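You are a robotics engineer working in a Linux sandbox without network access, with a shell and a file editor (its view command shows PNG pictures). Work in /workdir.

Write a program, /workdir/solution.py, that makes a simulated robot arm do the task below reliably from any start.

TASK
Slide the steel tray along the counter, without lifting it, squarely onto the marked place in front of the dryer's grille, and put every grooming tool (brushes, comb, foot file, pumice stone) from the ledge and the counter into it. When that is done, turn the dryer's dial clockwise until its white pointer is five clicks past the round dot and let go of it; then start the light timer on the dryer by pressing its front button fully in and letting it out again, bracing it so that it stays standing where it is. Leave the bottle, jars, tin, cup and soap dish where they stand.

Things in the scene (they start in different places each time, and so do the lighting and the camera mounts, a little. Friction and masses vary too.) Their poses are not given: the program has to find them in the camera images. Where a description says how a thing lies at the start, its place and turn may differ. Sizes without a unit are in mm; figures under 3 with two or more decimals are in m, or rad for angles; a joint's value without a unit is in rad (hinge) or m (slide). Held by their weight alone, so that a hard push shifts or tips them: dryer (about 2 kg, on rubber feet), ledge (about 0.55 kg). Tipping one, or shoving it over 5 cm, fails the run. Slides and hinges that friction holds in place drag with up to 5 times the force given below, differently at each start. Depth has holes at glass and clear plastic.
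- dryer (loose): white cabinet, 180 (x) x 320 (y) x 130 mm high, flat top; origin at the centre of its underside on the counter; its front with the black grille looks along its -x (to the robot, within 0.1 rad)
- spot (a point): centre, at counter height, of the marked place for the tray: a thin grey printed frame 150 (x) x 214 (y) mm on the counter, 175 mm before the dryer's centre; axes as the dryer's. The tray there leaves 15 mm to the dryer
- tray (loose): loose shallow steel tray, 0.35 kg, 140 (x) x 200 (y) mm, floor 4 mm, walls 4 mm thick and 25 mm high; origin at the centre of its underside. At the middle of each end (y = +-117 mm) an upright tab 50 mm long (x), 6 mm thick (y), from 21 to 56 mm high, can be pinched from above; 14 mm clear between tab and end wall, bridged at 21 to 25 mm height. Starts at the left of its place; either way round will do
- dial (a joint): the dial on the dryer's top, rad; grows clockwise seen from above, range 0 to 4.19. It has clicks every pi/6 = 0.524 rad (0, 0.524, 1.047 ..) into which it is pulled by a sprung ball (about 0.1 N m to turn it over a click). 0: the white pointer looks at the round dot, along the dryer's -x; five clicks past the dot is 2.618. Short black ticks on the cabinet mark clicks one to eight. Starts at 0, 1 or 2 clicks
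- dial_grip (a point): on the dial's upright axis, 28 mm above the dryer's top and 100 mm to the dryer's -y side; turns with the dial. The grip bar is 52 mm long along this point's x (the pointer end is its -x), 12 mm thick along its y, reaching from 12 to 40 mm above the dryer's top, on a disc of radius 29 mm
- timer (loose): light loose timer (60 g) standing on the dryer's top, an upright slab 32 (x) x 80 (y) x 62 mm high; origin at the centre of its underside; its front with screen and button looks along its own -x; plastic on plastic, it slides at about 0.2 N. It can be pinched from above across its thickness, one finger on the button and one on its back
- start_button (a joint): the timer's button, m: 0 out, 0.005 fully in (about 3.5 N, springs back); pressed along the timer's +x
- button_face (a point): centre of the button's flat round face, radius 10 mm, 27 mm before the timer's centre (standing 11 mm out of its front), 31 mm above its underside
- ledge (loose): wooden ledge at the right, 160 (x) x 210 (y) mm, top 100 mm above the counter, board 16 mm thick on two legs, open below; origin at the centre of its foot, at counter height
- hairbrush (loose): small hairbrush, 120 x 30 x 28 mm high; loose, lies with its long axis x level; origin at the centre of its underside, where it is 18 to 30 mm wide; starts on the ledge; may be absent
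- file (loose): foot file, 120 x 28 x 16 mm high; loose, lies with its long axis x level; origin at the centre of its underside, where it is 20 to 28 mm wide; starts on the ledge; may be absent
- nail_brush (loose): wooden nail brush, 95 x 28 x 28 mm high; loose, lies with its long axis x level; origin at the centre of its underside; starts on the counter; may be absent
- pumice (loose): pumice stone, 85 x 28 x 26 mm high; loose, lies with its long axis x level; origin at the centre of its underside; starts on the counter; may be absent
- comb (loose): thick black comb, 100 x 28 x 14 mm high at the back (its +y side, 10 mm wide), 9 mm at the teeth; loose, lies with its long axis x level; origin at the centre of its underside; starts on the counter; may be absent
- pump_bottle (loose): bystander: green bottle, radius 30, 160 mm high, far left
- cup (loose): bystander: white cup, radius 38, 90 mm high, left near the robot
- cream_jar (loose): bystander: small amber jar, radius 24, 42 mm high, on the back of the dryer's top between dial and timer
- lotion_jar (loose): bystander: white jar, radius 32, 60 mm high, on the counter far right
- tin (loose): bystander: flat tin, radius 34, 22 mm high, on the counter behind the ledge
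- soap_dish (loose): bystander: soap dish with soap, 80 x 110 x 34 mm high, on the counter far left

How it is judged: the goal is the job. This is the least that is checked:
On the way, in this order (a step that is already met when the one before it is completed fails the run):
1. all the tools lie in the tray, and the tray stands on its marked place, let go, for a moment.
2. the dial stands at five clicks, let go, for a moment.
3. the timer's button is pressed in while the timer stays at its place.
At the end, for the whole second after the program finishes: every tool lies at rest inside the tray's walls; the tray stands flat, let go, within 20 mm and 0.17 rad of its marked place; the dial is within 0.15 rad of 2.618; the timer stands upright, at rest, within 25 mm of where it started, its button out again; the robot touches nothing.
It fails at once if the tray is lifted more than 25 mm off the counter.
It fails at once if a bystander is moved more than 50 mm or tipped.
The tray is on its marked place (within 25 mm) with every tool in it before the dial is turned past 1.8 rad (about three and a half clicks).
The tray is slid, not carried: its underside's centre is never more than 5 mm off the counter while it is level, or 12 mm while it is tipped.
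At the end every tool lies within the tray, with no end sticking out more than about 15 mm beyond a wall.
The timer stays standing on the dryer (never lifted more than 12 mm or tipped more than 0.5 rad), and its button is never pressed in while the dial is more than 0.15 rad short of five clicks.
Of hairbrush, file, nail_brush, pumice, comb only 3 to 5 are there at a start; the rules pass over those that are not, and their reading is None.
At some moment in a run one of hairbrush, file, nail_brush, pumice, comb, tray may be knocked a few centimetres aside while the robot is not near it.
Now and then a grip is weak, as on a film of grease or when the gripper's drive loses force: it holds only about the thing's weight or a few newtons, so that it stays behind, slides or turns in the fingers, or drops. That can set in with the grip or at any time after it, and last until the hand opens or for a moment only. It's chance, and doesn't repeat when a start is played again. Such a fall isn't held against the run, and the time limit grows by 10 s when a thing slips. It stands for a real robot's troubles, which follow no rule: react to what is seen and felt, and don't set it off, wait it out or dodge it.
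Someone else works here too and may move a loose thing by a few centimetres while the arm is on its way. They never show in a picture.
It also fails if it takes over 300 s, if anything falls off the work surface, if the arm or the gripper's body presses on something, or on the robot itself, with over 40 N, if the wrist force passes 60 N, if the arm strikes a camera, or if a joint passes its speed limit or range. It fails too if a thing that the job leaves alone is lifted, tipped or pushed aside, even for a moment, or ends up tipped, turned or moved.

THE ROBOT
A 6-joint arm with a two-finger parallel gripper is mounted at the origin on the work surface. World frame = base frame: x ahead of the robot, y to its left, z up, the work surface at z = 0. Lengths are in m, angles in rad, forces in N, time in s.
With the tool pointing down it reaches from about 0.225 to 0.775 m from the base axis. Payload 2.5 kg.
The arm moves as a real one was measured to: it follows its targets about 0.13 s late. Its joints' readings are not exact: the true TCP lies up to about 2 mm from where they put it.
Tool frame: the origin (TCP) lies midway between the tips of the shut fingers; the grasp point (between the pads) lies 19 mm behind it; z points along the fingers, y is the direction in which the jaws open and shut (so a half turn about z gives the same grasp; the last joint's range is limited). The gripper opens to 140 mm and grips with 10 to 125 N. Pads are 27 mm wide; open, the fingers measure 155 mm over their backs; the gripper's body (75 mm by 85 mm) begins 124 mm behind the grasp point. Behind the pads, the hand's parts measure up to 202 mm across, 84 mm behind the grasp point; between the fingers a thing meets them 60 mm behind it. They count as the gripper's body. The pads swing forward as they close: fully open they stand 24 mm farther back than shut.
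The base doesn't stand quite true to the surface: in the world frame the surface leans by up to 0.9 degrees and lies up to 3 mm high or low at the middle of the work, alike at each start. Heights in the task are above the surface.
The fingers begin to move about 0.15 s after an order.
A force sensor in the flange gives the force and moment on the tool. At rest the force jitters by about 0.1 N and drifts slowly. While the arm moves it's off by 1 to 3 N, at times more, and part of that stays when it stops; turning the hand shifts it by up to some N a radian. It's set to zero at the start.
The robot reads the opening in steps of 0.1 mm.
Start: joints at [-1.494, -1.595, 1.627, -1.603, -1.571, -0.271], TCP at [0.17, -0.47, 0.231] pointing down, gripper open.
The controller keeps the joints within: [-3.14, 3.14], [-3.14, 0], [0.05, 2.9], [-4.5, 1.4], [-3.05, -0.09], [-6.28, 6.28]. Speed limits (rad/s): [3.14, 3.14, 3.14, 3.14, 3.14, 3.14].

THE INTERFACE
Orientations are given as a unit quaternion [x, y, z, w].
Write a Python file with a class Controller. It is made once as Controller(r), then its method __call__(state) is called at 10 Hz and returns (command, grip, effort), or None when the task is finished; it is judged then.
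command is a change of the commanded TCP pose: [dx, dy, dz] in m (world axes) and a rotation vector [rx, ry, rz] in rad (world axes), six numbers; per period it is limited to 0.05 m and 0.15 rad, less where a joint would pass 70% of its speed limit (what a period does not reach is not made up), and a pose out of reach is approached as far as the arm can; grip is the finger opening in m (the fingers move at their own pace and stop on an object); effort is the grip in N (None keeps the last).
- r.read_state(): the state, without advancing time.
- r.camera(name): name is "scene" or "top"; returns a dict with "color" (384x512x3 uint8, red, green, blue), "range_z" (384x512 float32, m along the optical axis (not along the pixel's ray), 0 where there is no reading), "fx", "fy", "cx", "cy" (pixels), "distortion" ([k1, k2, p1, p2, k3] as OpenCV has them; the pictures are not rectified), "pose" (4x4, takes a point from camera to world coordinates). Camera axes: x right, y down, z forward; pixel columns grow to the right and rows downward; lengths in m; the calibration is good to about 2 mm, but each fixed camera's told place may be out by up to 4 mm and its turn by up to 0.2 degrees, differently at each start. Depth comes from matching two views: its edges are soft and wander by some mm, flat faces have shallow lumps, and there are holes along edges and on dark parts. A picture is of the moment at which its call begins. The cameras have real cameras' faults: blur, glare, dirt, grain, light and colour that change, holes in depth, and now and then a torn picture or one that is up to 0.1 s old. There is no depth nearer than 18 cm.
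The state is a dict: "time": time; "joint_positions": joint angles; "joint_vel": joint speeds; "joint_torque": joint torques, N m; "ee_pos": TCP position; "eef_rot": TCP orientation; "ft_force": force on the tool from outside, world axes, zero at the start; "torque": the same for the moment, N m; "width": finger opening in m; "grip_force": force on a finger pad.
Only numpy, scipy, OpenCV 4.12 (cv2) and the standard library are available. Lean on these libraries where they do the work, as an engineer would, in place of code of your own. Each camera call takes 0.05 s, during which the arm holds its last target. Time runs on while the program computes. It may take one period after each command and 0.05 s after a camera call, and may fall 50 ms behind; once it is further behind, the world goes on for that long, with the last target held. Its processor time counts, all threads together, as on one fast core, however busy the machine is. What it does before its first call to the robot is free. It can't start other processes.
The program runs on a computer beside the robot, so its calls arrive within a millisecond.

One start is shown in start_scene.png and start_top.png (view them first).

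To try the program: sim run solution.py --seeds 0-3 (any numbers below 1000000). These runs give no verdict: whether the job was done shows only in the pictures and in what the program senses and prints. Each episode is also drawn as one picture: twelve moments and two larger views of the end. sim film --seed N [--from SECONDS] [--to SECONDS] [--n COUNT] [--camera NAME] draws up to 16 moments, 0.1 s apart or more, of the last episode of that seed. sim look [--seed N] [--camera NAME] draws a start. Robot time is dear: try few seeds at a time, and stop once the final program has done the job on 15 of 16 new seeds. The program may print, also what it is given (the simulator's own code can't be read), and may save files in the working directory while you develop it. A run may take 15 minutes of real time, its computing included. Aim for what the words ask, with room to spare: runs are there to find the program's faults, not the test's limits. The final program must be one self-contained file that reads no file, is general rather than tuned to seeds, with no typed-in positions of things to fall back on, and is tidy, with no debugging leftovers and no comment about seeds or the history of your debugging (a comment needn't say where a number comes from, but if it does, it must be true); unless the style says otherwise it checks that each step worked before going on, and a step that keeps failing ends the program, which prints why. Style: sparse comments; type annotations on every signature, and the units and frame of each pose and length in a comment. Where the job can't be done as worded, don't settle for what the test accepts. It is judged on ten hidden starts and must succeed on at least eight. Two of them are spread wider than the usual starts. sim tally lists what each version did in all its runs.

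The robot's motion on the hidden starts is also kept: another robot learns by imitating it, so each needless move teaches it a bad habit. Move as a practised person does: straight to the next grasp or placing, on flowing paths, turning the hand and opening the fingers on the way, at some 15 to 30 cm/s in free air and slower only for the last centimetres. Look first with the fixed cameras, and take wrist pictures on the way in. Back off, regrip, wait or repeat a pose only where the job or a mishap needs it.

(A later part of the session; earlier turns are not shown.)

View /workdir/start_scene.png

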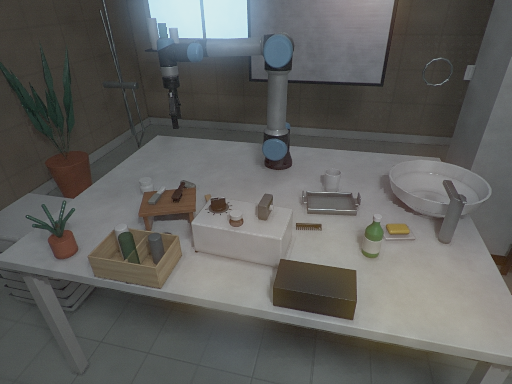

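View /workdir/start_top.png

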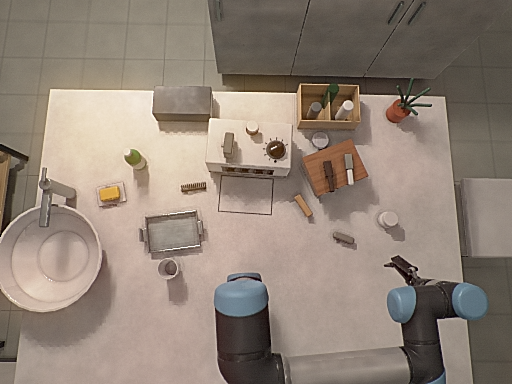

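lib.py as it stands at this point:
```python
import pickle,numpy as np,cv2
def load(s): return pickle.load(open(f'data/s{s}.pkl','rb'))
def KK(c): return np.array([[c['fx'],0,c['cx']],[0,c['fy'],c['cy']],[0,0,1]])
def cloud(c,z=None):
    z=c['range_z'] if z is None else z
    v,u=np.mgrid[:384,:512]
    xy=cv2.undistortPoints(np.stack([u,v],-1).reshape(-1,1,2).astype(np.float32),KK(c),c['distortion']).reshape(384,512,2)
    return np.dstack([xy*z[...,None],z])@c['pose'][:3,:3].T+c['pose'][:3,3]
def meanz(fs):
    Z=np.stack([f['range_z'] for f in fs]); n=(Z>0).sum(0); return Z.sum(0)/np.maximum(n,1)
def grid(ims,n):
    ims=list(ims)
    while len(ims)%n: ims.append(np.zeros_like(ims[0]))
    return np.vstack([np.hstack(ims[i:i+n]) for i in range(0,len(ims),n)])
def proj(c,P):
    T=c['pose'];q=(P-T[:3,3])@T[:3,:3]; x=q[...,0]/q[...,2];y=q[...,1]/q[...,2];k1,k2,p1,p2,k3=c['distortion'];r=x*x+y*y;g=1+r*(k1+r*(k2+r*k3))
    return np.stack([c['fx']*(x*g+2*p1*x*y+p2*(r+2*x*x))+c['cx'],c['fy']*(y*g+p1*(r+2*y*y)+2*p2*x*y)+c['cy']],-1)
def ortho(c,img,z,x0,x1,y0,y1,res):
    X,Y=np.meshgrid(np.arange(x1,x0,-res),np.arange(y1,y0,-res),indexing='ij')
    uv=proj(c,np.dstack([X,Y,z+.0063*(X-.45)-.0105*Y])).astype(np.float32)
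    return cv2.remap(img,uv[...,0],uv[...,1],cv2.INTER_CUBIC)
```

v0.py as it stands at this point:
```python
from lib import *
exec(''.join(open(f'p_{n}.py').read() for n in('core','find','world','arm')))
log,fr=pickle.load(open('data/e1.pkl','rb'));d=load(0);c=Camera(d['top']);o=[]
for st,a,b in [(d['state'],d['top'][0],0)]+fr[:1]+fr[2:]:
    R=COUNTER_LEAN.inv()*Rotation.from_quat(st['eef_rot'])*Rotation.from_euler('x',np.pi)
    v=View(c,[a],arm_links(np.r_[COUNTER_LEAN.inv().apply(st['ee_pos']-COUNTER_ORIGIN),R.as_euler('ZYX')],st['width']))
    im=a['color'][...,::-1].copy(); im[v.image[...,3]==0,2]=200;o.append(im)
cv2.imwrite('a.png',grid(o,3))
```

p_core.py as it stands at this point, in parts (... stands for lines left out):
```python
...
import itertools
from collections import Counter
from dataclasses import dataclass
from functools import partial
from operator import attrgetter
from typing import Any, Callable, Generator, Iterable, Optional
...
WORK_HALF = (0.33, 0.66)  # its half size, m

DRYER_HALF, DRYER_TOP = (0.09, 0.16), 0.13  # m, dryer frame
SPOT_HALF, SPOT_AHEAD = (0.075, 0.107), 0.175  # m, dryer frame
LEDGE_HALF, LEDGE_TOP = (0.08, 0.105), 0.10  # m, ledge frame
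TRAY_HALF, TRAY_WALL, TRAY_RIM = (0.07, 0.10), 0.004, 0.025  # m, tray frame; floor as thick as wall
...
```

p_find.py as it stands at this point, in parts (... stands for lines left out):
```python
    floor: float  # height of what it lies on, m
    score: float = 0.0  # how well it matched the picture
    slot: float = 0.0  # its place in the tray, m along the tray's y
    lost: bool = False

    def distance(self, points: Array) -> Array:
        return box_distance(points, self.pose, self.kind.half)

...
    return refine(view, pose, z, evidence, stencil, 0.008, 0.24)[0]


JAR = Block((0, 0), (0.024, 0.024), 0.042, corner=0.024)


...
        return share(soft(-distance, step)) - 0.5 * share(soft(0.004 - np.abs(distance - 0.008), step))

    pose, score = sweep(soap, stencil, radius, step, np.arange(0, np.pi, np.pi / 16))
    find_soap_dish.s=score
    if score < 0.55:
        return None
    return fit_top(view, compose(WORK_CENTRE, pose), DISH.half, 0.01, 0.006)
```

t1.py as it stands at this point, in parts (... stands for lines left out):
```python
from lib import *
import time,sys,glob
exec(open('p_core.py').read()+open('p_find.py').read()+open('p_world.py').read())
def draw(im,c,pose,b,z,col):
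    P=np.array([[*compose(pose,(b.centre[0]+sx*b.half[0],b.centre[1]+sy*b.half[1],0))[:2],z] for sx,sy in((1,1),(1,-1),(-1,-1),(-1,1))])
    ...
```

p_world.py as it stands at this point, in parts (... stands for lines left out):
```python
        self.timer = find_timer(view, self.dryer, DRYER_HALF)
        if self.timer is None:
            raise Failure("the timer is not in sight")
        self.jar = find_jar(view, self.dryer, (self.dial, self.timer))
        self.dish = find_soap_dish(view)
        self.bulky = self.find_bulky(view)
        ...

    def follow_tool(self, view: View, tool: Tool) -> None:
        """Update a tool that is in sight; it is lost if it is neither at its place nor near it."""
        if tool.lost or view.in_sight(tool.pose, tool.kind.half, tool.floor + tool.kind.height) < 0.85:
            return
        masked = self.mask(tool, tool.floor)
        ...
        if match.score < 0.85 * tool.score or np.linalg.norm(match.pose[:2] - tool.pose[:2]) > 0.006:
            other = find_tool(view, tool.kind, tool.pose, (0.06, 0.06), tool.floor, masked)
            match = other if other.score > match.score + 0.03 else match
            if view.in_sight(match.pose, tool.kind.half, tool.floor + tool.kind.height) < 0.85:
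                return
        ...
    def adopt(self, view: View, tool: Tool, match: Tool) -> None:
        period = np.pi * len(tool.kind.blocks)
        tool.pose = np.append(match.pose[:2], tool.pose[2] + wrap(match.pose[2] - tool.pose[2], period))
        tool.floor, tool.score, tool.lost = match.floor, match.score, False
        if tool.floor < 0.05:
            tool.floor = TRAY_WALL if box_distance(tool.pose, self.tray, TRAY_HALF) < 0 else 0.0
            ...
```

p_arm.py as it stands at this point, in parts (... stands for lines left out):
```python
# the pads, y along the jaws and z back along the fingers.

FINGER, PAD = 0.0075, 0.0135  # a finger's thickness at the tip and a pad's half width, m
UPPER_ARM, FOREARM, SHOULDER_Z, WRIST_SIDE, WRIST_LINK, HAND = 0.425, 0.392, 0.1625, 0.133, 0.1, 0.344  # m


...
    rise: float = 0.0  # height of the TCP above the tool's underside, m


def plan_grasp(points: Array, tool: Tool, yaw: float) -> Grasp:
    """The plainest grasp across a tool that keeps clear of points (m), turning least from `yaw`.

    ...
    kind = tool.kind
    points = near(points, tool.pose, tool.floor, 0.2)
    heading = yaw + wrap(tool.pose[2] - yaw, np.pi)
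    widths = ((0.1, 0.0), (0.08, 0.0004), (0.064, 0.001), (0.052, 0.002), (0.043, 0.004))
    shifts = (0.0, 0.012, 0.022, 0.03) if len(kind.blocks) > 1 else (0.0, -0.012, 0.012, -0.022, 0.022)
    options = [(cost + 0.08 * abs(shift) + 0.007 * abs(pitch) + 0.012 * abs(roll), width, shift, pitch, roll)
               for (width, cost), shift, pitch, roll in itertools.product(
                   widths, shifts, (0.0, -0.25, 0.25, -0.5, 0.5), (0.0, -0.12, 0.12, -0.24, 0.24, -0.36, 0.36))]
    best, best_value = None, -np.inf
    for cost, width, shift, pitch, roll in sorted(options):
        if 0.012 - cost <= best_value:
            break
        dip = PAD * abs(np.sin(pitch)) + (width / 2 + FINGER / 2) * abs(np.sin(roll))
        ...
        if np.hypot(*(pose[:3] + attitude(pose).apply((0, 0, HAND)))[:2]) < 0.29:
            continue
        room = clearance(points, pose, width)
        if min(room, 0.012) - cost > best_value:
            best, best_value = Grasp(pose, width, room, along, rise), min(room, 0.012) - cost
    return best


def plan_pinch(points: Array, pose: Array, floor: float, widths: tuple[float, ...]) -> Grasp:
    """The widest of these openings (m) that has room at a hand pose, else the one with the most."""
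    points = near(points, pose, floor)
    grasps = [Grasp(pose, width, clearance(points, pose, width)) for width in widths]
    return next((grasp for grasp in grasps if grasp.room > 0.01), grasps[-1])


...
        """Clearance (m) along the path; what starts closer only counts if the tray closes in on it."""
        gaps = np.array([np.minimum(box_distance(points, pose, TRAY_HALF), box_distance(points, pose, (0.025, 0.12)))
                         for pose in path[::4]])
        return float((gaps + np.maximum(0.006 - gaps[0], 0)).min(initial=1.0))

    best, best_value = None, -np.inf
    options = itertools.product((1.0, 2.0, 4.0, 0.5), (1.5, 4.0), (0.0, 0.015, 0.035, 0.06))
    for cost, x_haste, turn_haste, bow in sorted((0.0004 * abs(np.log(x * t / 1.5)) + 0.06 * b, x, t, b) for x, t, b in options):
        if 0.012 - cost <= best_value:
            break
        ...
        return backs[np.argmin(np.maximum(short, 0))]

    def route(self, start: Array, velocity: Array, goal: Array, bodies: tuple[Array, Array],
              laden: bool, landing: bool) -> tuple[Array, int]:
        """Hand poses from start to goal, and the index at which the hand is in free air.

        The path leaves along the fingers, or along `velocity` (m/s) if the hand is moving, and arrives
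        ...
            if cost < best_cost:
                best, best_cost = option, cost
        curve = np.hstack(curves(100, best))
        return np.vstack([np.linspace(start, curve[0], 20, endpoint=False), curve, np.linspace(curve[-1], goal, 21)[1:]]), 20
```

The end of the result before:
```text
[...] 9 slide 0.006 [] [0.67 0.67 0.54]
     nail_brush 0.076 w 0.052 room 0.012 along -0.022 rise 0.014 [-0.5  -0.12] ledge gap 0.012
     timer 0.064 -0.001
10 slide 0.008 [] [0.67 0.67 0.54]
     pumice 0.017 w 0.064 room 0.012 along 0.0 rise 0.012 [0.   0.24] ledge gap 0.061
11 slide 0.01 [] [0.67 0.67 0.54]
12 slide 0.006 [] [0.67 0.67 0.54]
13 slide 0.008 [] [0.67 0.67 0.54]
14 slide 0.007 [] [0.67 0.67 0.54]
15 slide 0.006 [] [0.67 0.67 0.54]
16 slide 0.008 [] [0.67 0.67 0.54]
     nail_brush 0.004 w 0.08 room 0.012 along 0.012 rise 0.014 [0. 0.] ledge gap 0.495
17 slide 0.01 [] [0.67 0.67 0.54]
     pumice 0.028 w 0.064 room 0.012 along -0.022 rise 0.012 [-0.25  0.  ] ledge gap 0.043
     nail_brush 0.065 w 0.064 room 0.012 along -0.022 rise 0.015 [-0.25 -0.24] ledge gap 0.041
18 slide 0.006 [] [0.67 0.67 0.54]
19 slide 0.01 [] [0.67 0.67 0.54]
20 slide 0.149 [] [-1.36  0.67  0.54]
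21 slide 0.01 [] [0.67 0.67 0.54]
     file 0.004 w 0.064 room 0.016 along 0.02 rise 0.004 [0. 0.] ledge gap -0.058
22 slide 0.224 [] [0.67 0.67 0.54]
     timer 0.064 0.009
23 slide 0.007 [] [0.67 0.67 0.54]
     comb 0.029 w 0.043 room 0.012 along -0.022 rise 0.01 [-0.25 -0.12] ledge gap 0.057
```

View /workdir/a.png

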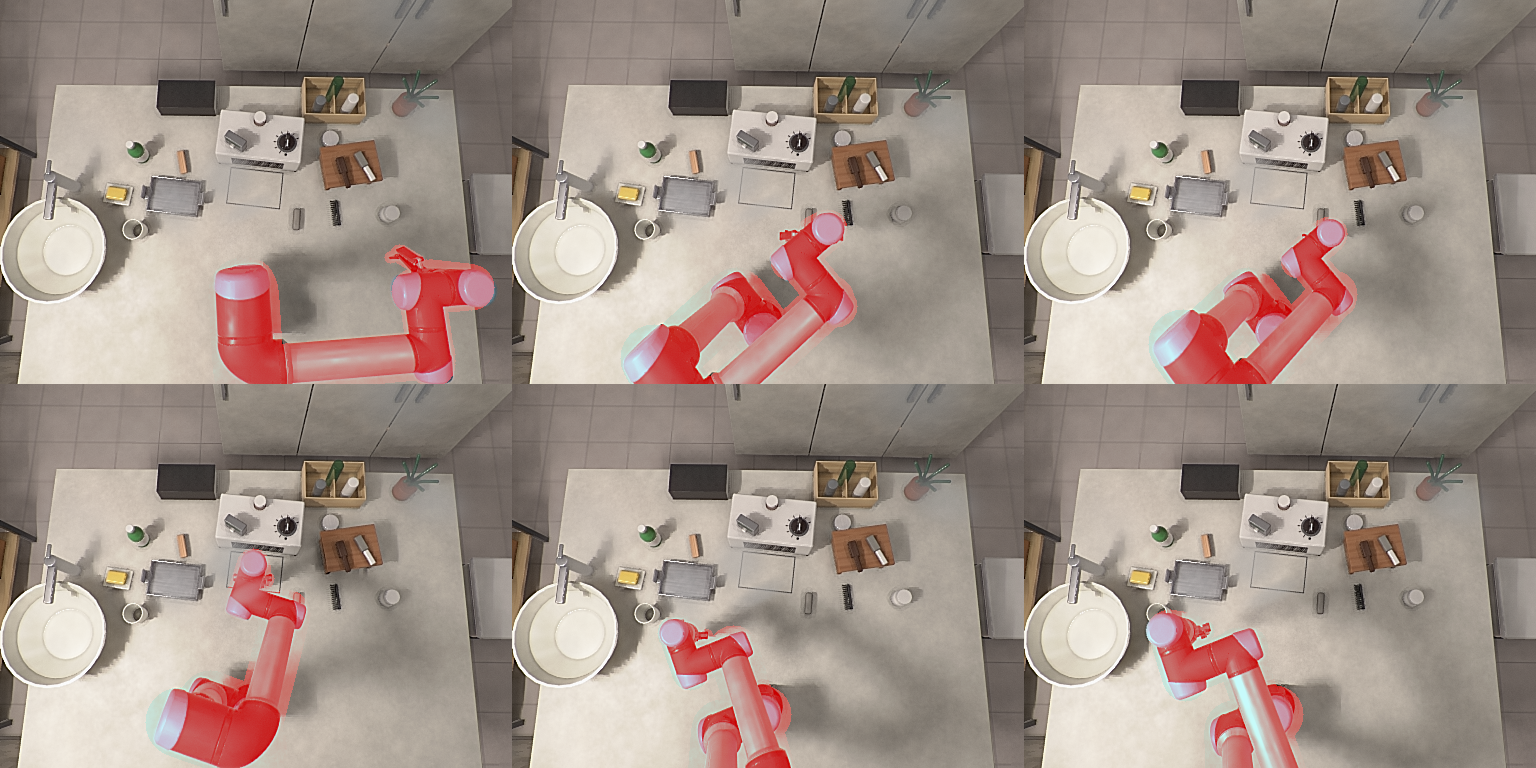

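```bash
cd /workdir; python3 - <<'E'
s=open('p_core.py').read()
s=s.replace("SPOT_HALF, SPOT_AHEAD = (0.075, 0.107), 0.175  # m, dryer frame","SPOT_HALF, SPOT_AHEAD = (0.073, 0.105), 0.175  # m, dryer frame; to the middle of the printed line")
s=s.replace("from functools","from enum import Enum\nfrom functools")
open('p_core.py','w').write(s)
s=open('p_find.py').read()
s=s.replace("    find_soap_dish.s=score\n","")
s=s.replace('''JAR = Block(''','''def face_timer(view: View, timer: Array) -> Array:
    """The timer's flat pose with its -x on the side where a button stands out of the plain slab."""
    step, half, z = 0.001, (0.05, 0.04), DRYER_TOP + TIMER_TOP
    light = cv2.GaussianBlur(view.patch(timer, z, half, step)[..., LIGHT], (0, 0), 1)
    shift = (view.camera.onto(np.append(timer[:2], DRYER_TOP + 0.035), z) - timer[:2]) @ turn(timer[2])
    across = lattice(half, step)[0, :, 0]
    middle = light.shape[0] // 2 + int(round(shift[1] / step))
    centre, before, after = (light[middle + row - 3:middle + row + 4].mean(axis=0) for row in (0, -17, 17))
    bump = np.maximum(np.minimum(centre - before, centre - after), np.minimum(before - centre, after - centre)).clip(0)
    scores = [bump[(side * across > 0.016) & (side * across < max(0.029 + side * shift[0], 0.022))].mean() for side in (-1, 1)]
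    face_timer.s=scores
    return timer if scores[0] > scores[1] else timer + (0, 0, np.pi)


JAR = Block(''')
s=s.replace('''    lost: bool = False
''','''    lost: bool = False
    seen: bool = True  # whether it has been seen since it was let go
''')
open('p_find.py','w').write(s)
s=open('p_world.py').read()
s=s.replace('''        self.jar = find''','''        self.timer = face_timer(view, self.timer)
        self.jar = find''')
s=s.replace("tool.floor, tool.score, tool.lost = match.floor, match.score, False","tool.floor, tool.score, tool.lost, tool.seen = match.floor, match.score, False, True")
open('p_world.py','w').write(s)
s=open('p_arm.py').read()
s=s.replace("((0.1, 0.0), (0.08, 0.0004), (0.064, 0.001), (0.052, 0.002), (0.043, 0.004))","((0.1, 0.0), (0.08, 0.0003), (0.064, 0.0007), (0.052, 0.0014), (0.043, 0.003))")
s=s.replace("cost + 0.08 * abs(shift) + 0.007 * abs(pitch) + 0.012 * abs(roll)","cost + 0.13 * abs(shift) + 0.01 * abs(pitch) + 0.022 * abs(roll)")
a=s.index('def plan_grasp');b=s.index('def plan_pinch')
s=s[:a]+s[a:b].replace('0.012 - cost','ROOM - cost').replace('room, 0.012','room, ROOM')+s[b:]
s=s.replace("UPPER_ARM, FOREARM, SH","ROOM = 0.01  # ample clearance beside the hand, m\nUPPER_ARM, FOREARM, SH").replace("grasp.room > 0.01)","grasp.room > ROOM)")
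s=s.replace("np.maximum(0.006 - gaps[0], 0)","np.maximum(0.012 - gaps[0], 0)")
s=s.replace("-> tuple[Array, int]:\n        \"\"\"Hand poses from start to goal, and the index at which the hand is in free air.","-> tuple[Array, Array, Array]:\n        \"\"\"Hand poses from start to goal, in three legs: out to free air, through it, and in.")
s=s.replace("return np.vstack([np.linspace(start, curve[0], 20, endpoint=False), curve, np.linspace(curve[-1], goal, 21)[1:]]), 20","return np.linspace(start, curve[0], 20, endpoint=False), curve, np.linspace(curve[-1], goal, 21)[1:]")
open('p_arm.py','w').write(s)
E
cat > v0.py <<'E'
from lib import *
exec(''.join(open(f'p_{n}.py').read() for n in('core','find','world','arm')))
B=[]
for s in range(24):
    d=load(s); c=Camera(d['top']); v=View(c,d['top'],[]); v.image[...,:2]-=counter_look(v); w=World(v)
    print(s,np.round(sorted(face_timer.s),3))
    B.append(np.clip((v.patch(w.timer,.192,(.08,.08),.0007)[...,0]+1.5)*130,0,255).astype(np.uint8))
cv2.imwrite('b.png',grid(B,8))
E
python3 v0.py
cat > p_task.py <<'E'


# ---------------------------------------------------------------- moving

Command = tuple[Array, float, float]  # change of pose (m, rad; base axes), opening (m), grip (N)
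Motion = Generator[Command, None, Any]
Watch = Callable[[], bool]  # called before each step of a move; True breaks the move off

PERIOD = 0.1  # s
SPEED, ACCELERATION, TURN_RATE = 0.28, 0.7, 1.15  # m/s, m/s^2, rad/s
FLIP = Rotation.from_euler("x", np.pi)  # between the hand frame and the robot's tool frame


class Outcome(Enum):
    ARRIVED, BROKEN_OFF, BLOCKED = range(3)


def pace(path: Array, initial: float, top: float, gentle: bool) -> tuple[Array, Array]:
    """One hand pose per period along a path, and its place in the path as a fractional index.

    The speeds are in m/s; a gentle path slows down over its last centimetres.
    """
    moves = np.diff(path, axis=0)
    level = np.linalg.norm(moves[:, :3], axis=1)
    lengths = np.hypot(level, np.linalg.norm(moves[:, 3:], axis=1) * top / TURN_RATE) + 1e-9
    headings = moves[:, :3] / lengths[:, None]
    bends = np.linalg.norm(np.diff(headings, axis=0), axis=1) / np.maximum((lengths[1:] + lengths[:-1]) / 2, 0.001)
    bends *= np.minimum(lengths[1:], lengths[:-1]) > 1e-6
    speeds = np.r_[initial, np.sqrt(1.2 / (bends + 1e-6)).clip(0.06, top), 0.0]
    if gentle:
        speeds[1:-1] = np.minimum(speeds[1:-1], 0.035 + 3.5 * np.cumsum(lengths[::-1])[::-1][1:])
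    for i, length in enumerate(lengths):
        speeds[i + 1] = min(speeds[i + 1], np.sqrt(speeds[i] ** 2 + 2 * ACCELERATION * length))
    for i, length in reversed(list(enumerate(lengths))):
        speeds[i] = min(speeds[i], np.sqrt(speeds[i + 1] ** 2 + 2 * ACCELERATION * length))
    times = np.r_[0, np.cumsum(2 * lengths / (speeds[1:] + speeds[:-1] + 1e-6))]
    index = np.interp(np.linspace(0, times[-1], int(times[-1] / PERIOD) + 2)[1:], times, np.arange(len(path)))
    return np.stack([np.interp(index, np.arange(len(path)), column) for column in path.T], axis=1), index


class Arm:
    """Moves the hand by poses in the counter frame as the top camera sees it."""

    def __init__(self, state: dict) -> None:
        self.state = state
        self.offset = np.zeros(6)  # pose as seen by the camera less pose as told by the joints
        self.pose = self.sensed(state)  # commanded hand pose
        self.velocity = np.zeros(3)  # commanded, m/s
        self.opening, self.effort = state["width"], 20.0  # commanded, m and N

    @property
    def width(self) -> float:
        return self.state["width"]

    @property
    def force(self) -> Array:
        return np.asarray(self.state["ft_force"])

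    def sensed(self, state: dict) -> Array:
        """The hand pose in a state of the robot."""
        lean = COUNTER_LEAN.inv()
        angles = (lean * Rotation.from_quat(state["eef_rot"]) * FLIP).as_euler("ZYX")
        return np.r_[lean.apply(state["ee_pos"] - COUNTER_ORIGIN), angles] + self.offset

    def recalibrate(self, offset: Array) -> None:
        """Set the level offset (m) between camera and joints, without moving."""
        self.pose[:2] += offset - self.offset[:2]
        self.offset[:2] = offset

    def step(self, pose: Array) -> Motion:
        shift = pose[:3] - self.pose[:3]
        spin = (attitude(pose) * attitude(self.pose).inv()).as_rotvec()
        self.pose, self.velocity = pose.copy(), shift / PERIOD
        yield np.r_[COUNTER_LEAN.apply(shift), COUNTER_LEAN.apply(spin)], self.opening, self.effort

    def hold(self, periods: int) -> Motion:
        for _ in range(periods):
            yield from self.step(self.pose)

    def brake(self) -> Motion:
        while (speed := np.linalg.norm(self.velocity)) > 0.09:
            yield from self.step(self.pose + np.r_[self.velocity * (1 - 0.09 / speed) * PERIOD, 0, 0, 0])

    def settle_fingers(self) -> Motion:
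        """Wait until the fingers have stopped, and take up any lag that the arm did not make up."""
        for _ in range(15):
            before = self.width
            yield from self.hold(1)
            if abs(self.width - before) < 0.0005:
                break
        error = self.sensed(self.state) - self.pose
        error[3] = wrap(error[3])
        if np.linalg.norm(error[:3]) > 0.003 or np.linalg.norm(error[3:]) > 0.02:
            self.pose += error

    def run(self, legs: tuple[Array, Array, Array], opening: float, watch: Optional[Watch], gentle: bool) -> Motion:
        """Follow a route, taking the opening (m) in free air and giving way to a touch on the last leg."""
        poses, index = pace(np.vstack(legs), float(np.linalg.norm(self.velocity)), SPEED, gentle)
        free, landing = len(legs[0]), len(legs[0]) + len(legs[1])
        usual = self.force
        for pose, place in zip(poses, index):
            if place >= free:
                self.opening = opening
            if watch is not None and place < landing and watch():
                return Outcome.BROKEN_OFF
            yield from self.step(pose)
            push = self.force - usual
            if place >= free and (np.linalg.norm(push) > 15 or (place >= landing and push[2] > 5)):
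                yield from self.step(np.r_[self.sensed(self.state)[:3] + (0, 0, 0.001), self.pose[3:]])
                self.velocity = np.zeros(3)
                return Outcome.BLOCKED
            usual = usual + 0.3 * push
        self.velocity = np.zeros(3)
        return Outcome.ARRIVED


# ---------------------------------------------------------------- the job

class Controller:
    def __init__(self, r: Any) -> None:
        self.robot = r
        self.motion: Optional[Motion] = None
        self.tries: Counter = Counter()
        self.sightings: list[Array] = []  # offsets (m) of the camera's picture from the joints' readings
        self.last_look = 0.0  # s
        self.pressed = False

    def __call__(self, state: dict) -> Optional[Command]:
        if self.motion is None:
            self.arm = Arm(state)
            self.motion = self.job()
        self.arm.state = state
        try:
            return next(self.motion, None)
        except Failure as failure:
            print(f"Stopped: {failure}.")
            return None

    def job(self) -> Motion:
        frames = [self.robot.camera("top") for _ in range(5)]
        self.camera = Camera(frames)
        view = self.view_of(frames, self.arm.state)
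        self.calibrate(view, self.arm.state)
        self.world = world = World(view)
        while True:
            lost = [tool for tool in world.tools if tool.lost]
            waiting = sorted((tool for tool in world.tools if not world.stowed(tool)), key=attrgetter("kind.height"))
            if lost:
                yield from self.search(lost[0])
            elif not world.tray_home():
                in_the_way = plan_slide(world)[1]
                yield from self.stow(in_the_way[0]) if in_the_way else self.slide_tray()
            elif waiting:
                yield from self.stow(self.misplaced() or waiting[0])
            elif abs(world.dial_angle - 5 * CLICK) > 0.1:
                yield from self.turn_dial()
            elif not self.pressed:
                yield from self.press_button()
            else:
                yield from self.withdraw()
                if self.tidy():
                    print("Done.")
                    return

    def attempt(self, step: str, limit: int = 5) -> int:
        self.tries[step] += 1
        if self.tries[step] > limit:
            raise Failure(f"could not {step} in {limit} tries")
        return self.tries[step]

    def tidy(self) -> bool:
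        return self.world.tray_home() and all(self.world.stowed(tool) for tool in self.world.tools)

    # ---- looking

    def view_of(self, frames: list[dict], state: dict) -> View:
        view = View(self.camera, frames, arm_links(self.arm.sensed(state), state["width"]))
        view.image[..., :2] -= counter_look(view)
        self.last_look = state["time"]
        return view

    def look(self, count: int) -> View:
        state = self.robot.read_state()
        return self.view_of([self.robot.camera("top") for _ in range(count)], state)

    def calibrate(self, view: View, state: dict) -> None:
        """Tie the camera to the arm by the wrist's cap, if the hand stands upright and still."""
        pose = self.arm.sensed(state)
        if np.abs(pose[4:]).max() < 0.05 and np.abs(state["joint_vel"]).max() < 0.02:
            offset = sight_cap(view, pose[:3] + attitude(pose).apply((0, 0, CAP_RISE)))
            if offset is not None:
                self.sightings.append(offset + self.arm.offset[:2])
                # The first sighting is far off the camera's axis and the least exact.
                self.arm.recalibrate(np.median(self.sightings[1:] or [0.7 * self.sightings[0]], axis=0))

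    def review(self, held: Optional[Tool] = None) -> View:
        """Bring the tray and the tools up to date while the arm stands still."""
        view = self.look(3)
        self.calibrate(view, self.robot.read_state())
        self.world.follow_tray(view)
        for tool in self.world.tools:
            if tool is not held:
                self.world.follow_tool(view, tool)
        return view

    def uncover(self, points: Array) -> Motion:
        """Move the hand by the least that leaves points (m) in the camera's sight."""
        arm, air = self.arm, Airspace(self.world.obstacles())
        body = air.underside(0.05, None)
        best, best_cost = arm.pose, np.inf
        for distance, bearing in itertools.product(np.arange(0, 0.45, 0.05), np.arange(12) * np.pi / 6):
            pose = upright(flat_of(arm.pose) + np.append(turn(bearing) @ (distance, 0), 0), 0.09)
            if distance >= best_cost or not 0.3 < np.hypot(*pose[:2]) < 0.7 or pose[0] < 0.15:
                continue
            pose[2] = max(air.hover(pose, body, 0.0)[2] + 0.01, min(arm.pose[2] + 0.03, 0.22))
            cost = distance + 10 * max(0.01 - sight_gap(self.camera, arm_links(pose, 0.05), points), 0)
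            if cost < best_cost:
                best, best_cost = pose, cost
        yield from self.travel(best, 0.05, self.world.obstacles(), landing=False)
        yield from arm.hold(2)

    def search(self, tool: Tool) -> Motion:
        radius = 0.09 * self.attempt(f"find the {tool.kind.name}", 4)
        yield from self.uncover(top_points(tool.pose, (radius, radius), tool.floor)[::5])
        self.world.recover(self.review(), tool)
        if not tool.lost:
            del self.tries[f"find the {tool.kind.name}"]

    # ---- getting there

    def travel(self, goal: Array, opening: float, points: Array, watch: Optional[Watch] = None,
               load: Optional[Array] = None, landing: bool = True) -> Motion:
        """Go to a hand pose clear of points (m), with an opening (m) or a load (m, hand frame)."""
        arm, air = self.arm, Airspace(points)
        bodies = air.underside(arm.width, load), air.underside(arm.width if load is not None else opening, load)
        legs = air.route(arm.pose, arm.velocity, goal, bodies, load is not None, landing)
        return (yield from arm.run(legs, opening, watch, landing))

    def approach(self, plan: Callable[[], Optional[Grasp]], subject: Callable[[], Array],
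                 follow: Callable[[View], None], own: Any) -> Motion:
        """Go to a grasp, looking at its subject's points (m) on the way for as long as they are in sight.

        Returns the grasp reached, or None. `own` is the subject as World.obstacles knows it.
        """
        arm = self.arm

        def moved() -> bool:
            gap = sight_gap(self.camera, arm_links(arm.sensed(arm.state), arm.width), subject())
            if gap < 0 or arm.state["time"] - self.last_look < (0.2 if gap < 0.06 else 0.9):
                return False
            follow(self.look(1))
            return bool(np.abs(subject() - planned_for).max() > 0.004 or getattr(own, "lost", False))

        for _ in range(6):
            grasp, planned_for = plan(), subject()
            if grasp is None:
                break
            outcome = yield from self.travel(grasp.pose, grasp.width, self.world.obstacles(), moved)
            if outcome is Outcome.ARRIVED:
                return grasp
            if outcome is Outcome.BLOCKED:
                yield from self.uncover(subject())
                follow(self.review())
                break
        yield from arm.brake()
        return None

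    def close(self, effort: float, held: Optional[Tool] = None) -> Motion:
        """Shut the fingers with this grip (N), using the pause to look."""
        self.arm.opening, self.arm.effort = 0.0, effort
        yield from self.arm.hold(2)
        self.review(held)
        yield from self.arm.settle_fingers()

    def release(self, slack: float) -> Motion:
        """Open the fingers by `slack` (m)."""
        self.arm.opening = self.arm.width + slack
        yield from self.arm.hold(3)

    # ---- the steps

    def slide_tray(self) -> Motion:
        arm, world = self.arm, self.world
        self.attempt("slide the tray to its place", 6)
        grip_z = 0.036

        def tab_grasp(tray: Array, side: int, widths: tuple[float, ...]) -> Grasp:
            pose = upright(compose(tray, (0, side * TAB_Y, 0)), grip_z)
            pose[3] = arm.pose[3] + wrap(pose[3] - arm.pose[3], np.pi)
            return plan_pinch(world.obstacles("tray"), pose, grip_z - 0.004, widths)

        def tab_room(side: int) -> float:
            return min(ROOM, tab_grasp(world.tray, side, (0.024,)).room, tab_grasp(world.spot, side, (0.016,)).room)

        side = max((-1, 1), key=tab_room)

        def plan() -> Grasp:
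            return tab_grasp(world.tray, side, (0.09, 0.07, 0.05, 0.035, 0.024))

        def subject() -> Array:
            return np.array([np.append(compose(world.tray, (0, y, 0))[:2], TRAY_RIM) for y in (0, 0.05)])

        if (yield from self.approach(plan, subject, world.follow_tray, "tray")) is None:
            return
        yield from self.close(45.0)

        def gripping() -> bool:
            return 0.003 < arm.width < 0.011

        for _ in range(3):
            if not gripping() or world.tray_home(0.005, 0.04):
                break
            # The jaws centre and square the tab; only its place along the pads comes from the picture.
            hand = flat_of(arm.pose)
            held = np.array([relative(world.tray, hand)[0], side * TAB_Y, np.pi * round((hand[2] - world.tray[2]) / np.pi)])
            world.shift_tray(compose(hand - (0, 0, held[2]), (-held[0], -held[1], 0)))
            path = np.array([upright(compose(pose, held), arm.pose[2]) for pose in plan_slide(world)[0]])
            path[:, 3] += 2 * np.pi * round((arm.pose[3] - path[0, 3]) / (2 * np.pi))
            yield from self.drag(path, gripping)
            world.shift_tray(compose(flat_of(arm.pose) - (0, 0, held[2]), (-held[0], -held[1], 0)))
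            yield from arm.hold(2)
            self.review()
        slipped = not gripping()
        yield from self.release(0.012)
        if slipped:
            yield from self.uncover(rim_points(world.tray, TRAY_HALF, 0)[::5])
            world.shift_tray(world.tray if (pose := find_tray(self.look(3), world.tray, (0.15, 0.25), 0.7)) is None else pose)

    def drag(self, path: Array, gripping: Watch) -> Motion:
        """Slide the held tray along hand poses, neither pressing it down nor taking its weight."""
        arm = self.arm
        rest, lift = arm.force, 0.0
        for pose in pace(path, 0.0, 0.16, True)[0]:
            load = arm.force - rest
            if not gripping() or np.linalg.norm(load) > 25:
                break
            lift += 0.0001 * (load[2] > 4) - 0.0001 * (load[2] < -1.5)
            yield from arm.step(pose + (0, 0, lift, 0, 0, 0))
        arm.velocity = np.zeros(3)

    def misplaced(self) -> Optional[Tool]:
        """A tool that fell into the tray where it takes the room of others, and can be picked up again."""
        world = self.world
        for tool in filter(world.stowed, world.tools):
            local = relative(world.tray, tool.pose)
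            astray = abs(local[1] - tool.slot) + 0.05 * abs(np.sin(local[2])) > 0.02
            if astray and self.tries[f"stow the {tool.kind.name}"] < 3:
                if plan_grasp(world.obstacles(tool), tool, self.arm.pose[3]).room > 0.004:
                    return tool
        return None

    def stow(self, tool: Tool) -> Motion:
        arm, world, kind = self.arm, self.world, tool.kind
        self.attempt(f"stow the {kind.name}", 6)

        def plan() -> Optional[Grasp]:
            if tool.lost:
                return None
            grasp = plan_grasp(world.obstacles(tool), tool, arm.pose[3])
            if grasp.room < 0.001:
                raise Failure(f"there is no room for the fingers beside the {kind.name}")
            return grasp

        def subject() -> Array:
            return np.array([np.append(compose(tool.pose, (x, 0, 0))[:2], tool.floor + kind.height)
                             for x in np.linspace(-1, 1, 3) * kind.half[0]])

        grasp = yield from self.approach(plan, subject, partial(world.follow_tool, tool=tool), tool)
        if grasp is None:
            return
        yield from self.close(14.0, tool)
        gripped = arm.width

        def dropped() -> bool:
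            return arm.width < min(0.5 * gripped, 0.012)

        if not 0.007 < gripped < 0.036:
            yield from self.release(0.012)
            tool.lost = True
            return
        goal, lying = plan_placing(world, tool, grasp)
        under = rim_points(np.zeros(3), kind.half, 0.0)[::3]
        in_hand = compose(np.array([0, 0, tool.pose[2] - grasp.pose[3]]), (-grasp.along, 0, 0))
        load = Rotation.from_euler("y", -grasp.pose[4]).apply(under + (in_hand[0], 0, -grasp.rise))
        outcome = yield from self.travel(goal, 0.0, world.obstacles(tool), dropped, load)
        if outcome is Outcome.BROKEN_OFF:
            tool.pose[:2], tool.lost = arm.sensed(arm.state)[:2], True
            return
        yield from arm.hold(1)
        tool.pose, tool.floor, tool.score, tool.seen = lying, TRAY_WALL, 0.7, False
        tool.lost = dropped() or np.linalg.norm(arm.pose[:3] - goal[:3]) > 0.012
        yield from self.release(0.009)

    def turn_dial(self) -> Motion:
        arm, world = self.arm, self.world
        self.attempt("set the dial", 6)

        def plan() -> Grasp:
            pose = upright(compose(world.dial, (0, 0, -world.dial_angle)), DRYER_TOP + DISC_TOP + 0.006)
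            pose[3] = arm.pose[3] + wrap(pose[3] - arm.pose[3], np.pi)
            pose[3] += np.pi * (pose[3] < -2.5)  # leaves the last joint room for the turn
            return plan_pinch(world.obstacles("dial"), pose, DRYER_TOP, (0.05, 0.036, 0.026))

        grasp = plan()
        if (yield from self.travel(grasp.pose, grasp.width, world.obstacles())) is Outcome.ARRIVED:
            yield from self.close(30.0)
            if not self.tidy() or not all(tool.seen for tool in world.tools):
                yield from self.release(0.014)
                if self.tidy():
                    yield from self.uncover(rim_points(world.tray, TRAY_HALF, TRAY_RIM)[::5])
                    self.review()
                return
            if 0.009 < arm.width < 0.015:
                gripped = arm.width
                goal = arm.pose - (0, 0, 0, 5 * CLICK - world.dial_angle, 0, 0)
                for pose in pace(np.linspace(arm.pose, goal, 60), 0.0, SPEED, False)[0]:
                    yield from arm.step(pose)
                yield from arm.hold(1)
                yield from arm.settle_fingers()
                # Jaws shut flat on the bar mean that the bar has come round with them.
                if abs(arm.width - gripped) < 0.001:
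                    world.dial_angle = 5 * CLICK
                    yield from self.release(0.014)
                    return
            yield from self.release(0.014)
        yield from self.uncover(rim_points(world.dial, (0.05, 0.05), DRYER_TOP + BAR_TOP)[::5])
        view = self.review()
        world.dial = find_dial(view, world.dial)
        world.dial_angle = round(read_dial(view, world.dial) / CLICK) * CLICK

    def press_button(self) -> Motion:
        """Pinch the timer, one pad on the button and one bracing its back."""
        arm, world = self.arm, self.world
        tries = self.attempt("press the timer's button")
        pressed_width = 0.038

        def plan() -> Grasp:
            points, grasps = world.obstacles("timer"), []
            for shift in (0.0, -0.005, 0.005, -0.01, 0.01):
                pose = upright(compose(world.timer, (-0.004, shift, np.pi / 2)), DRYER_TOP + 0.024)
                pose[3] = arm.pose[3] + wrap(pose[3] - arm.pose[3], np.pi)
                grasps.append(plan_pinch(points, pose, DRYER_TOP, (0.09, 0.076, 0.066, 0.056)))
                if grasps[-1].room > 0.007:
                    break
            return max(grasps, key=attrgetter("room"))

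        def subject() -> Array:
            return rim_points(world.timer, TIMER_HALF, DRYER_TOP + TIMER_TOP)[::6]

        grasp = yield from self.approach(plan, subject, world.follow_timer, "timer")
        if grasp is None:
            return
        arm.opening, arm.effort = 0.054, 10.0 + 5 * tries
        yield from arm.hold(2)
        self.review()
        for arm.opening in np.arange(0.05, 0.029, -0.005):
            yield from arm.hold(1)
        yield from arm.hold(2)
        yield from arm.settle_fingers()
        self.pressed = abs(arm.width - pressed_width) < 0.0008 or pressed_width - 0.002 < arm.width < pressed_width
        arm.opening = 0.045
        yield from arm.hold(1)
        yield from self.release(0.056 - arm.width)
        if not self.pressed:
            yield from self.uncover(subject())
            world.follow_timer(self.review())

    def withdraw(self) -> Motion:
        """Lift the hand clear, to where the tray can be checked once more."""
        self.attempt("leave the counter tidy", 4)
        yield from self.uncover(rim_points(self.world.tray, TRAY_HALF, TRAY_RIM)[::5])
        self.review()
E
cat > dev_tail.py <<'E'


import os, pickle, time
_C=Controller
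def _wrap(name):
    f=getattr(_C,name)
    def g(self,*a,**k):
        print(f"{self.arm.state['time']:.1f} {name} {a[0].kind.name if a and isinstance(a[0],Tool) else ''}")
        self.phase=name
        return (yield from f(self,*a,**k))
    setattr(_C,name,g)
for n in('slide_tray','stow','search','turn_dial','press_button','uncover'): _wrap(n)
_NOW=[0]
_ft=World.follow_tool
def ft(self,view,tool):
    p,s,seen=tool.pose.copy(),tool.score,tool.seen; _ft(self,view,tool); d=relative(p,tool.pose)
    if tool.lost or np.hypot(*d[:2])>.004 or abs(d[2])>.08 or seen!=tool.seen: print(f"   {_NOW[0]:.1f} {tool.kind.name} {'LOST' if tool.lost else 'placed' if not seen else 'MOVED'} d={(d*1000).round(0)} {s:.2f}->{tool.score:.2f} floor {tool.floor:.3f}")
World.follow_tool=ft
_fy=World.follow_tray
def fy(self,view):
    p=self.tray.copy(); _fy(self,view); d=relative(p,self.tray)
    if np.hypot(*d[:2])>.003 or abs(d[2])>.03: print(f"   {_NOW[0]:.1f} TRAY d={(d*1000).round(0)} off={(relative(self.spot,self.tray)*1000).round(0)}")
World.follow_tray=fy
_run=Arm.run
def run(self,*a):
    o=yield from _run(self,*a)
    if o is not Outcome.ARRIVED: print(f"   {_NOW[0]:.1f} {o.name} at {self.pose[:3].round(3)} w {self.width:.4f} F {self.force.round(1)}")
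    return o
Arm.run=run
class Controller(_C):
    def __init__(s,r): super().__init__(r); s.log=[]; s.views=[]; s.phase=''
    def view_of(s,frames,state):
        import copy
        s.views.append((state,frames,s.arm.sensed(state),[(t.kind.name,t.pose.copy(),t.floor,t.lost) for t in s.world.tools] if hasattr(s,'world') else [],s.world.tray.copy() if hasattr(s,'world') else None))
        return super().view_of(frames,state)
    def __call__(s,st):
        _NOW[0]=st['time']
        try: o=super().__call__(st)
        except Exception:
            import traceback; traceback.print_exc(file=__import__('sys').stdout); o=None
        s.log.append((st,s.arm.pose.copy(),s.arm.opening,s.phase))
        if o is None:
            print('cap',(np.array(s.sightings)*1000).round(1).tolist())
            if hasattr(s,'world'):
                w=s.world; print('end',(relative(w.spot,w.tray)*1000).round(0),[(t.kind.name[0],*(relative(w.tray,t.pose)*[1000,1000,57]).round(0).astype(int).tolist()) for t in w.tools])
            fn='data/r%s.pkl'%os.urandom(4).hex(); pickle.dump((s.log,s.views),open(fn,'wb')); print(fn)
        return o
E
cat > go.sh <<'E'
cat p_core.py p_find.py p_world.py p_arm.py p_task.py > solution.py; cat solution.py dev_tail.py > dev.py
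sim run dev.py --seeds $1 > log.txt; cat log.txt >> alllog.txt; awk '/^seed [0-9]+:/{s=$2; sub(":","",s)} /data\/r/{print "mv "$1" data/run"s".pkl"}' log.txt | sh; grep -v data/r log.txt
E
sh go.sh 0
```

View /workdir/b.png

```text
0 [0.   0.22]
1 [0.014 0.281]
2 [0.006 0.166]
3 [0.003 0.242]
4 [0.037 0.124]
5 [0.    0.096]
6 [0.01  0.184]
7 [0.    0.001]
8 [0.    0.129]
9 [0.    0.171]
10 [0.012 0.158]
11 [0.013 0.25 ]
12 [0.002 0.025]
13 [0.053 0.134]
14 [0.009 0.382]
15 [0.009 0.099]
16 [0.004 0.15 ]
17 [0.003 0.033]
18 [0.    0.009]
19 [0.002 0.04 ]
20 [0.016 0.42 ]
21 [0.008 0.293]
22 [0.009 0.289]
23 [0.004 0.015]
seed 0: stopped at 34.47 s: the program stopped with an error, or used up its computing time (34.47 s, 2.67 s of it while the program computed)
  peaks (forces smoothed over 0.04 s; joint_speed as a share of its limit): {'wrist_N': 9.97, 'joint_speed': 0.28}
  printed:
    Traceback (most recent call last):
      File "/workdir/dev.py", line 1545, in __call__
    OSError: [Errno 27] File too large
    0.0 slide_tray 
       8.4 TRAY d=[16.  6. 60.] off=[16.  6. 60.]
       9.4 TRAY d=[17. 23. -2.] off=[17. 23. -2.]
       10.2 TRAY d=[18. 16.  2.] off=[18. 16.  2.]
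    10.8 slide_tray 
       11.2 TRAY d=[-58. -13.  60.] off=[-40.   3.  62.]
       11.2 BROKEN_OFF at [ 0.465 -0.122  0.08 ] w 0.0156 F [-6.5 -1.5 -1.4]
       12.1 TRAY d=[ 58.  15. -55.] off=[17. 21.  7.]
       13.4 TRAY d=[18. 16.  1.] off=[18. 16.  1.]
       14.3 TRAY d=[17.  6. -0.] off=[17.  6. -0.]
       15.1 TRAY d=[ 17. -57. -15.] off=[ 17. -57. -15.]
    15.7 slide_tray 
       15.7 TRAY d=[-0. 60.  8.] off=[18.  3. -8.]
       15.7 BROKEN_OFF at [ 0.414 -0.117  0.035] w 0.0158 F [-4.3 -2.  -0.1]
       16.2 TRAY d=[-0. 16.  2.] off=[18. 19. -5.]
       16.2 BROKEN_OFF at [ 0.473 -0.122  0.073] w 0.0755 F [-6.3 -2.1 -0.7]
       16.5 TRAY d=[ -0. -12.  15.] off=[18.  7. 10.]
       16.5 BROKEN_OFF at [ 0.512 -0.112  0.081] w 0.0900 F [-4.8 -2.4 -0.6]
    18.3 uncover 
    19.7 slide_tray 
       21.1 TRAY d=[12.  4. 48.] off=[-86.   4.  31.]
       21.1 BROKEN_OFF at [ 0.406 -0.118  0.09 ] w 0.0900 F [-5.1 -0.6  0.9]
       23.7 TRAY d=[17. 23. 12.] off=[17. 23. 12.]
       24.6 TRAY d=[17. 22. 11.] off=[17. 22. 11.]
       25.4 TRAY d=[18. 16. -2.] off=[18. 16. -2.]
    25.9 slide_tray 
       26.3 TRAY d=[0. 4. 1.] off=[18. 20. -0.]
       26.6 BROKEN_OFF at [ 0.505 -0.114  0.083] w 0.0629 F [-6.2 -2.6  0.6]
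       27.5 TRAY d=[ 0. 48.  1.] off=[16. 70. 15.]
    28.3 uncover 
    29.3 slide_tray 
       29.6 TRAY d=[-2.  4. 34.] off=[-44.   3.  39.]
       29.6 BROKEN_OFF at [ 0.493 -0.148  0.099] w 0.0501 F [-4.8 -1.8 -0.9]
       30.8 TRAY d=[ 1.  1. 33.] off=[-43.   4.  62.]
       32.1 TRAY d=[18.  8. 13.] off=[18.  8. 13.]
       33.1 TRAY d=[17. 22.  7.] off=[17. 22.  7.]
       33.9 TRAY d=[18. 16. -0.] off=[18. 16. -0.]
    34.5 slide_tray 
    Stopped: could not slide the tray to its place in 6 tries.
    cap [[0.6, 0.2], [2.0, 1.8], [1.2, 1.4], [1.0, 1.6], [0.9, 1.4], [1.0, 1.5], [0.6, 1.7], [0.6, 1.7], [0.4, 2.0], [1.5, 1.3], [0.3, 1.9], [0.8, 1.1], [0.9, 1.8], [0.9, 1.5], [1.6, 1.1], [1.0, 1.5], [0.8, 1.2], [0.8, 1.8], [0.9, 1.6]]
    end [18. 16. -0.] [('p', -127, -190, 2), ('c', -84, -340, 12), ('h', 50, -335, 20), ('f', 87, -415, 33), ('n', 48, 285, 18)]
seed 0 drawn, picture: /workdir/pics/film_26_0.png
1 run
sh: line 1: syntax error near unexpected token `('
sh: line 1: `mv fn='data/r%s.pkl'%os.urandom(4).hex(); data/run0.pkl'
```

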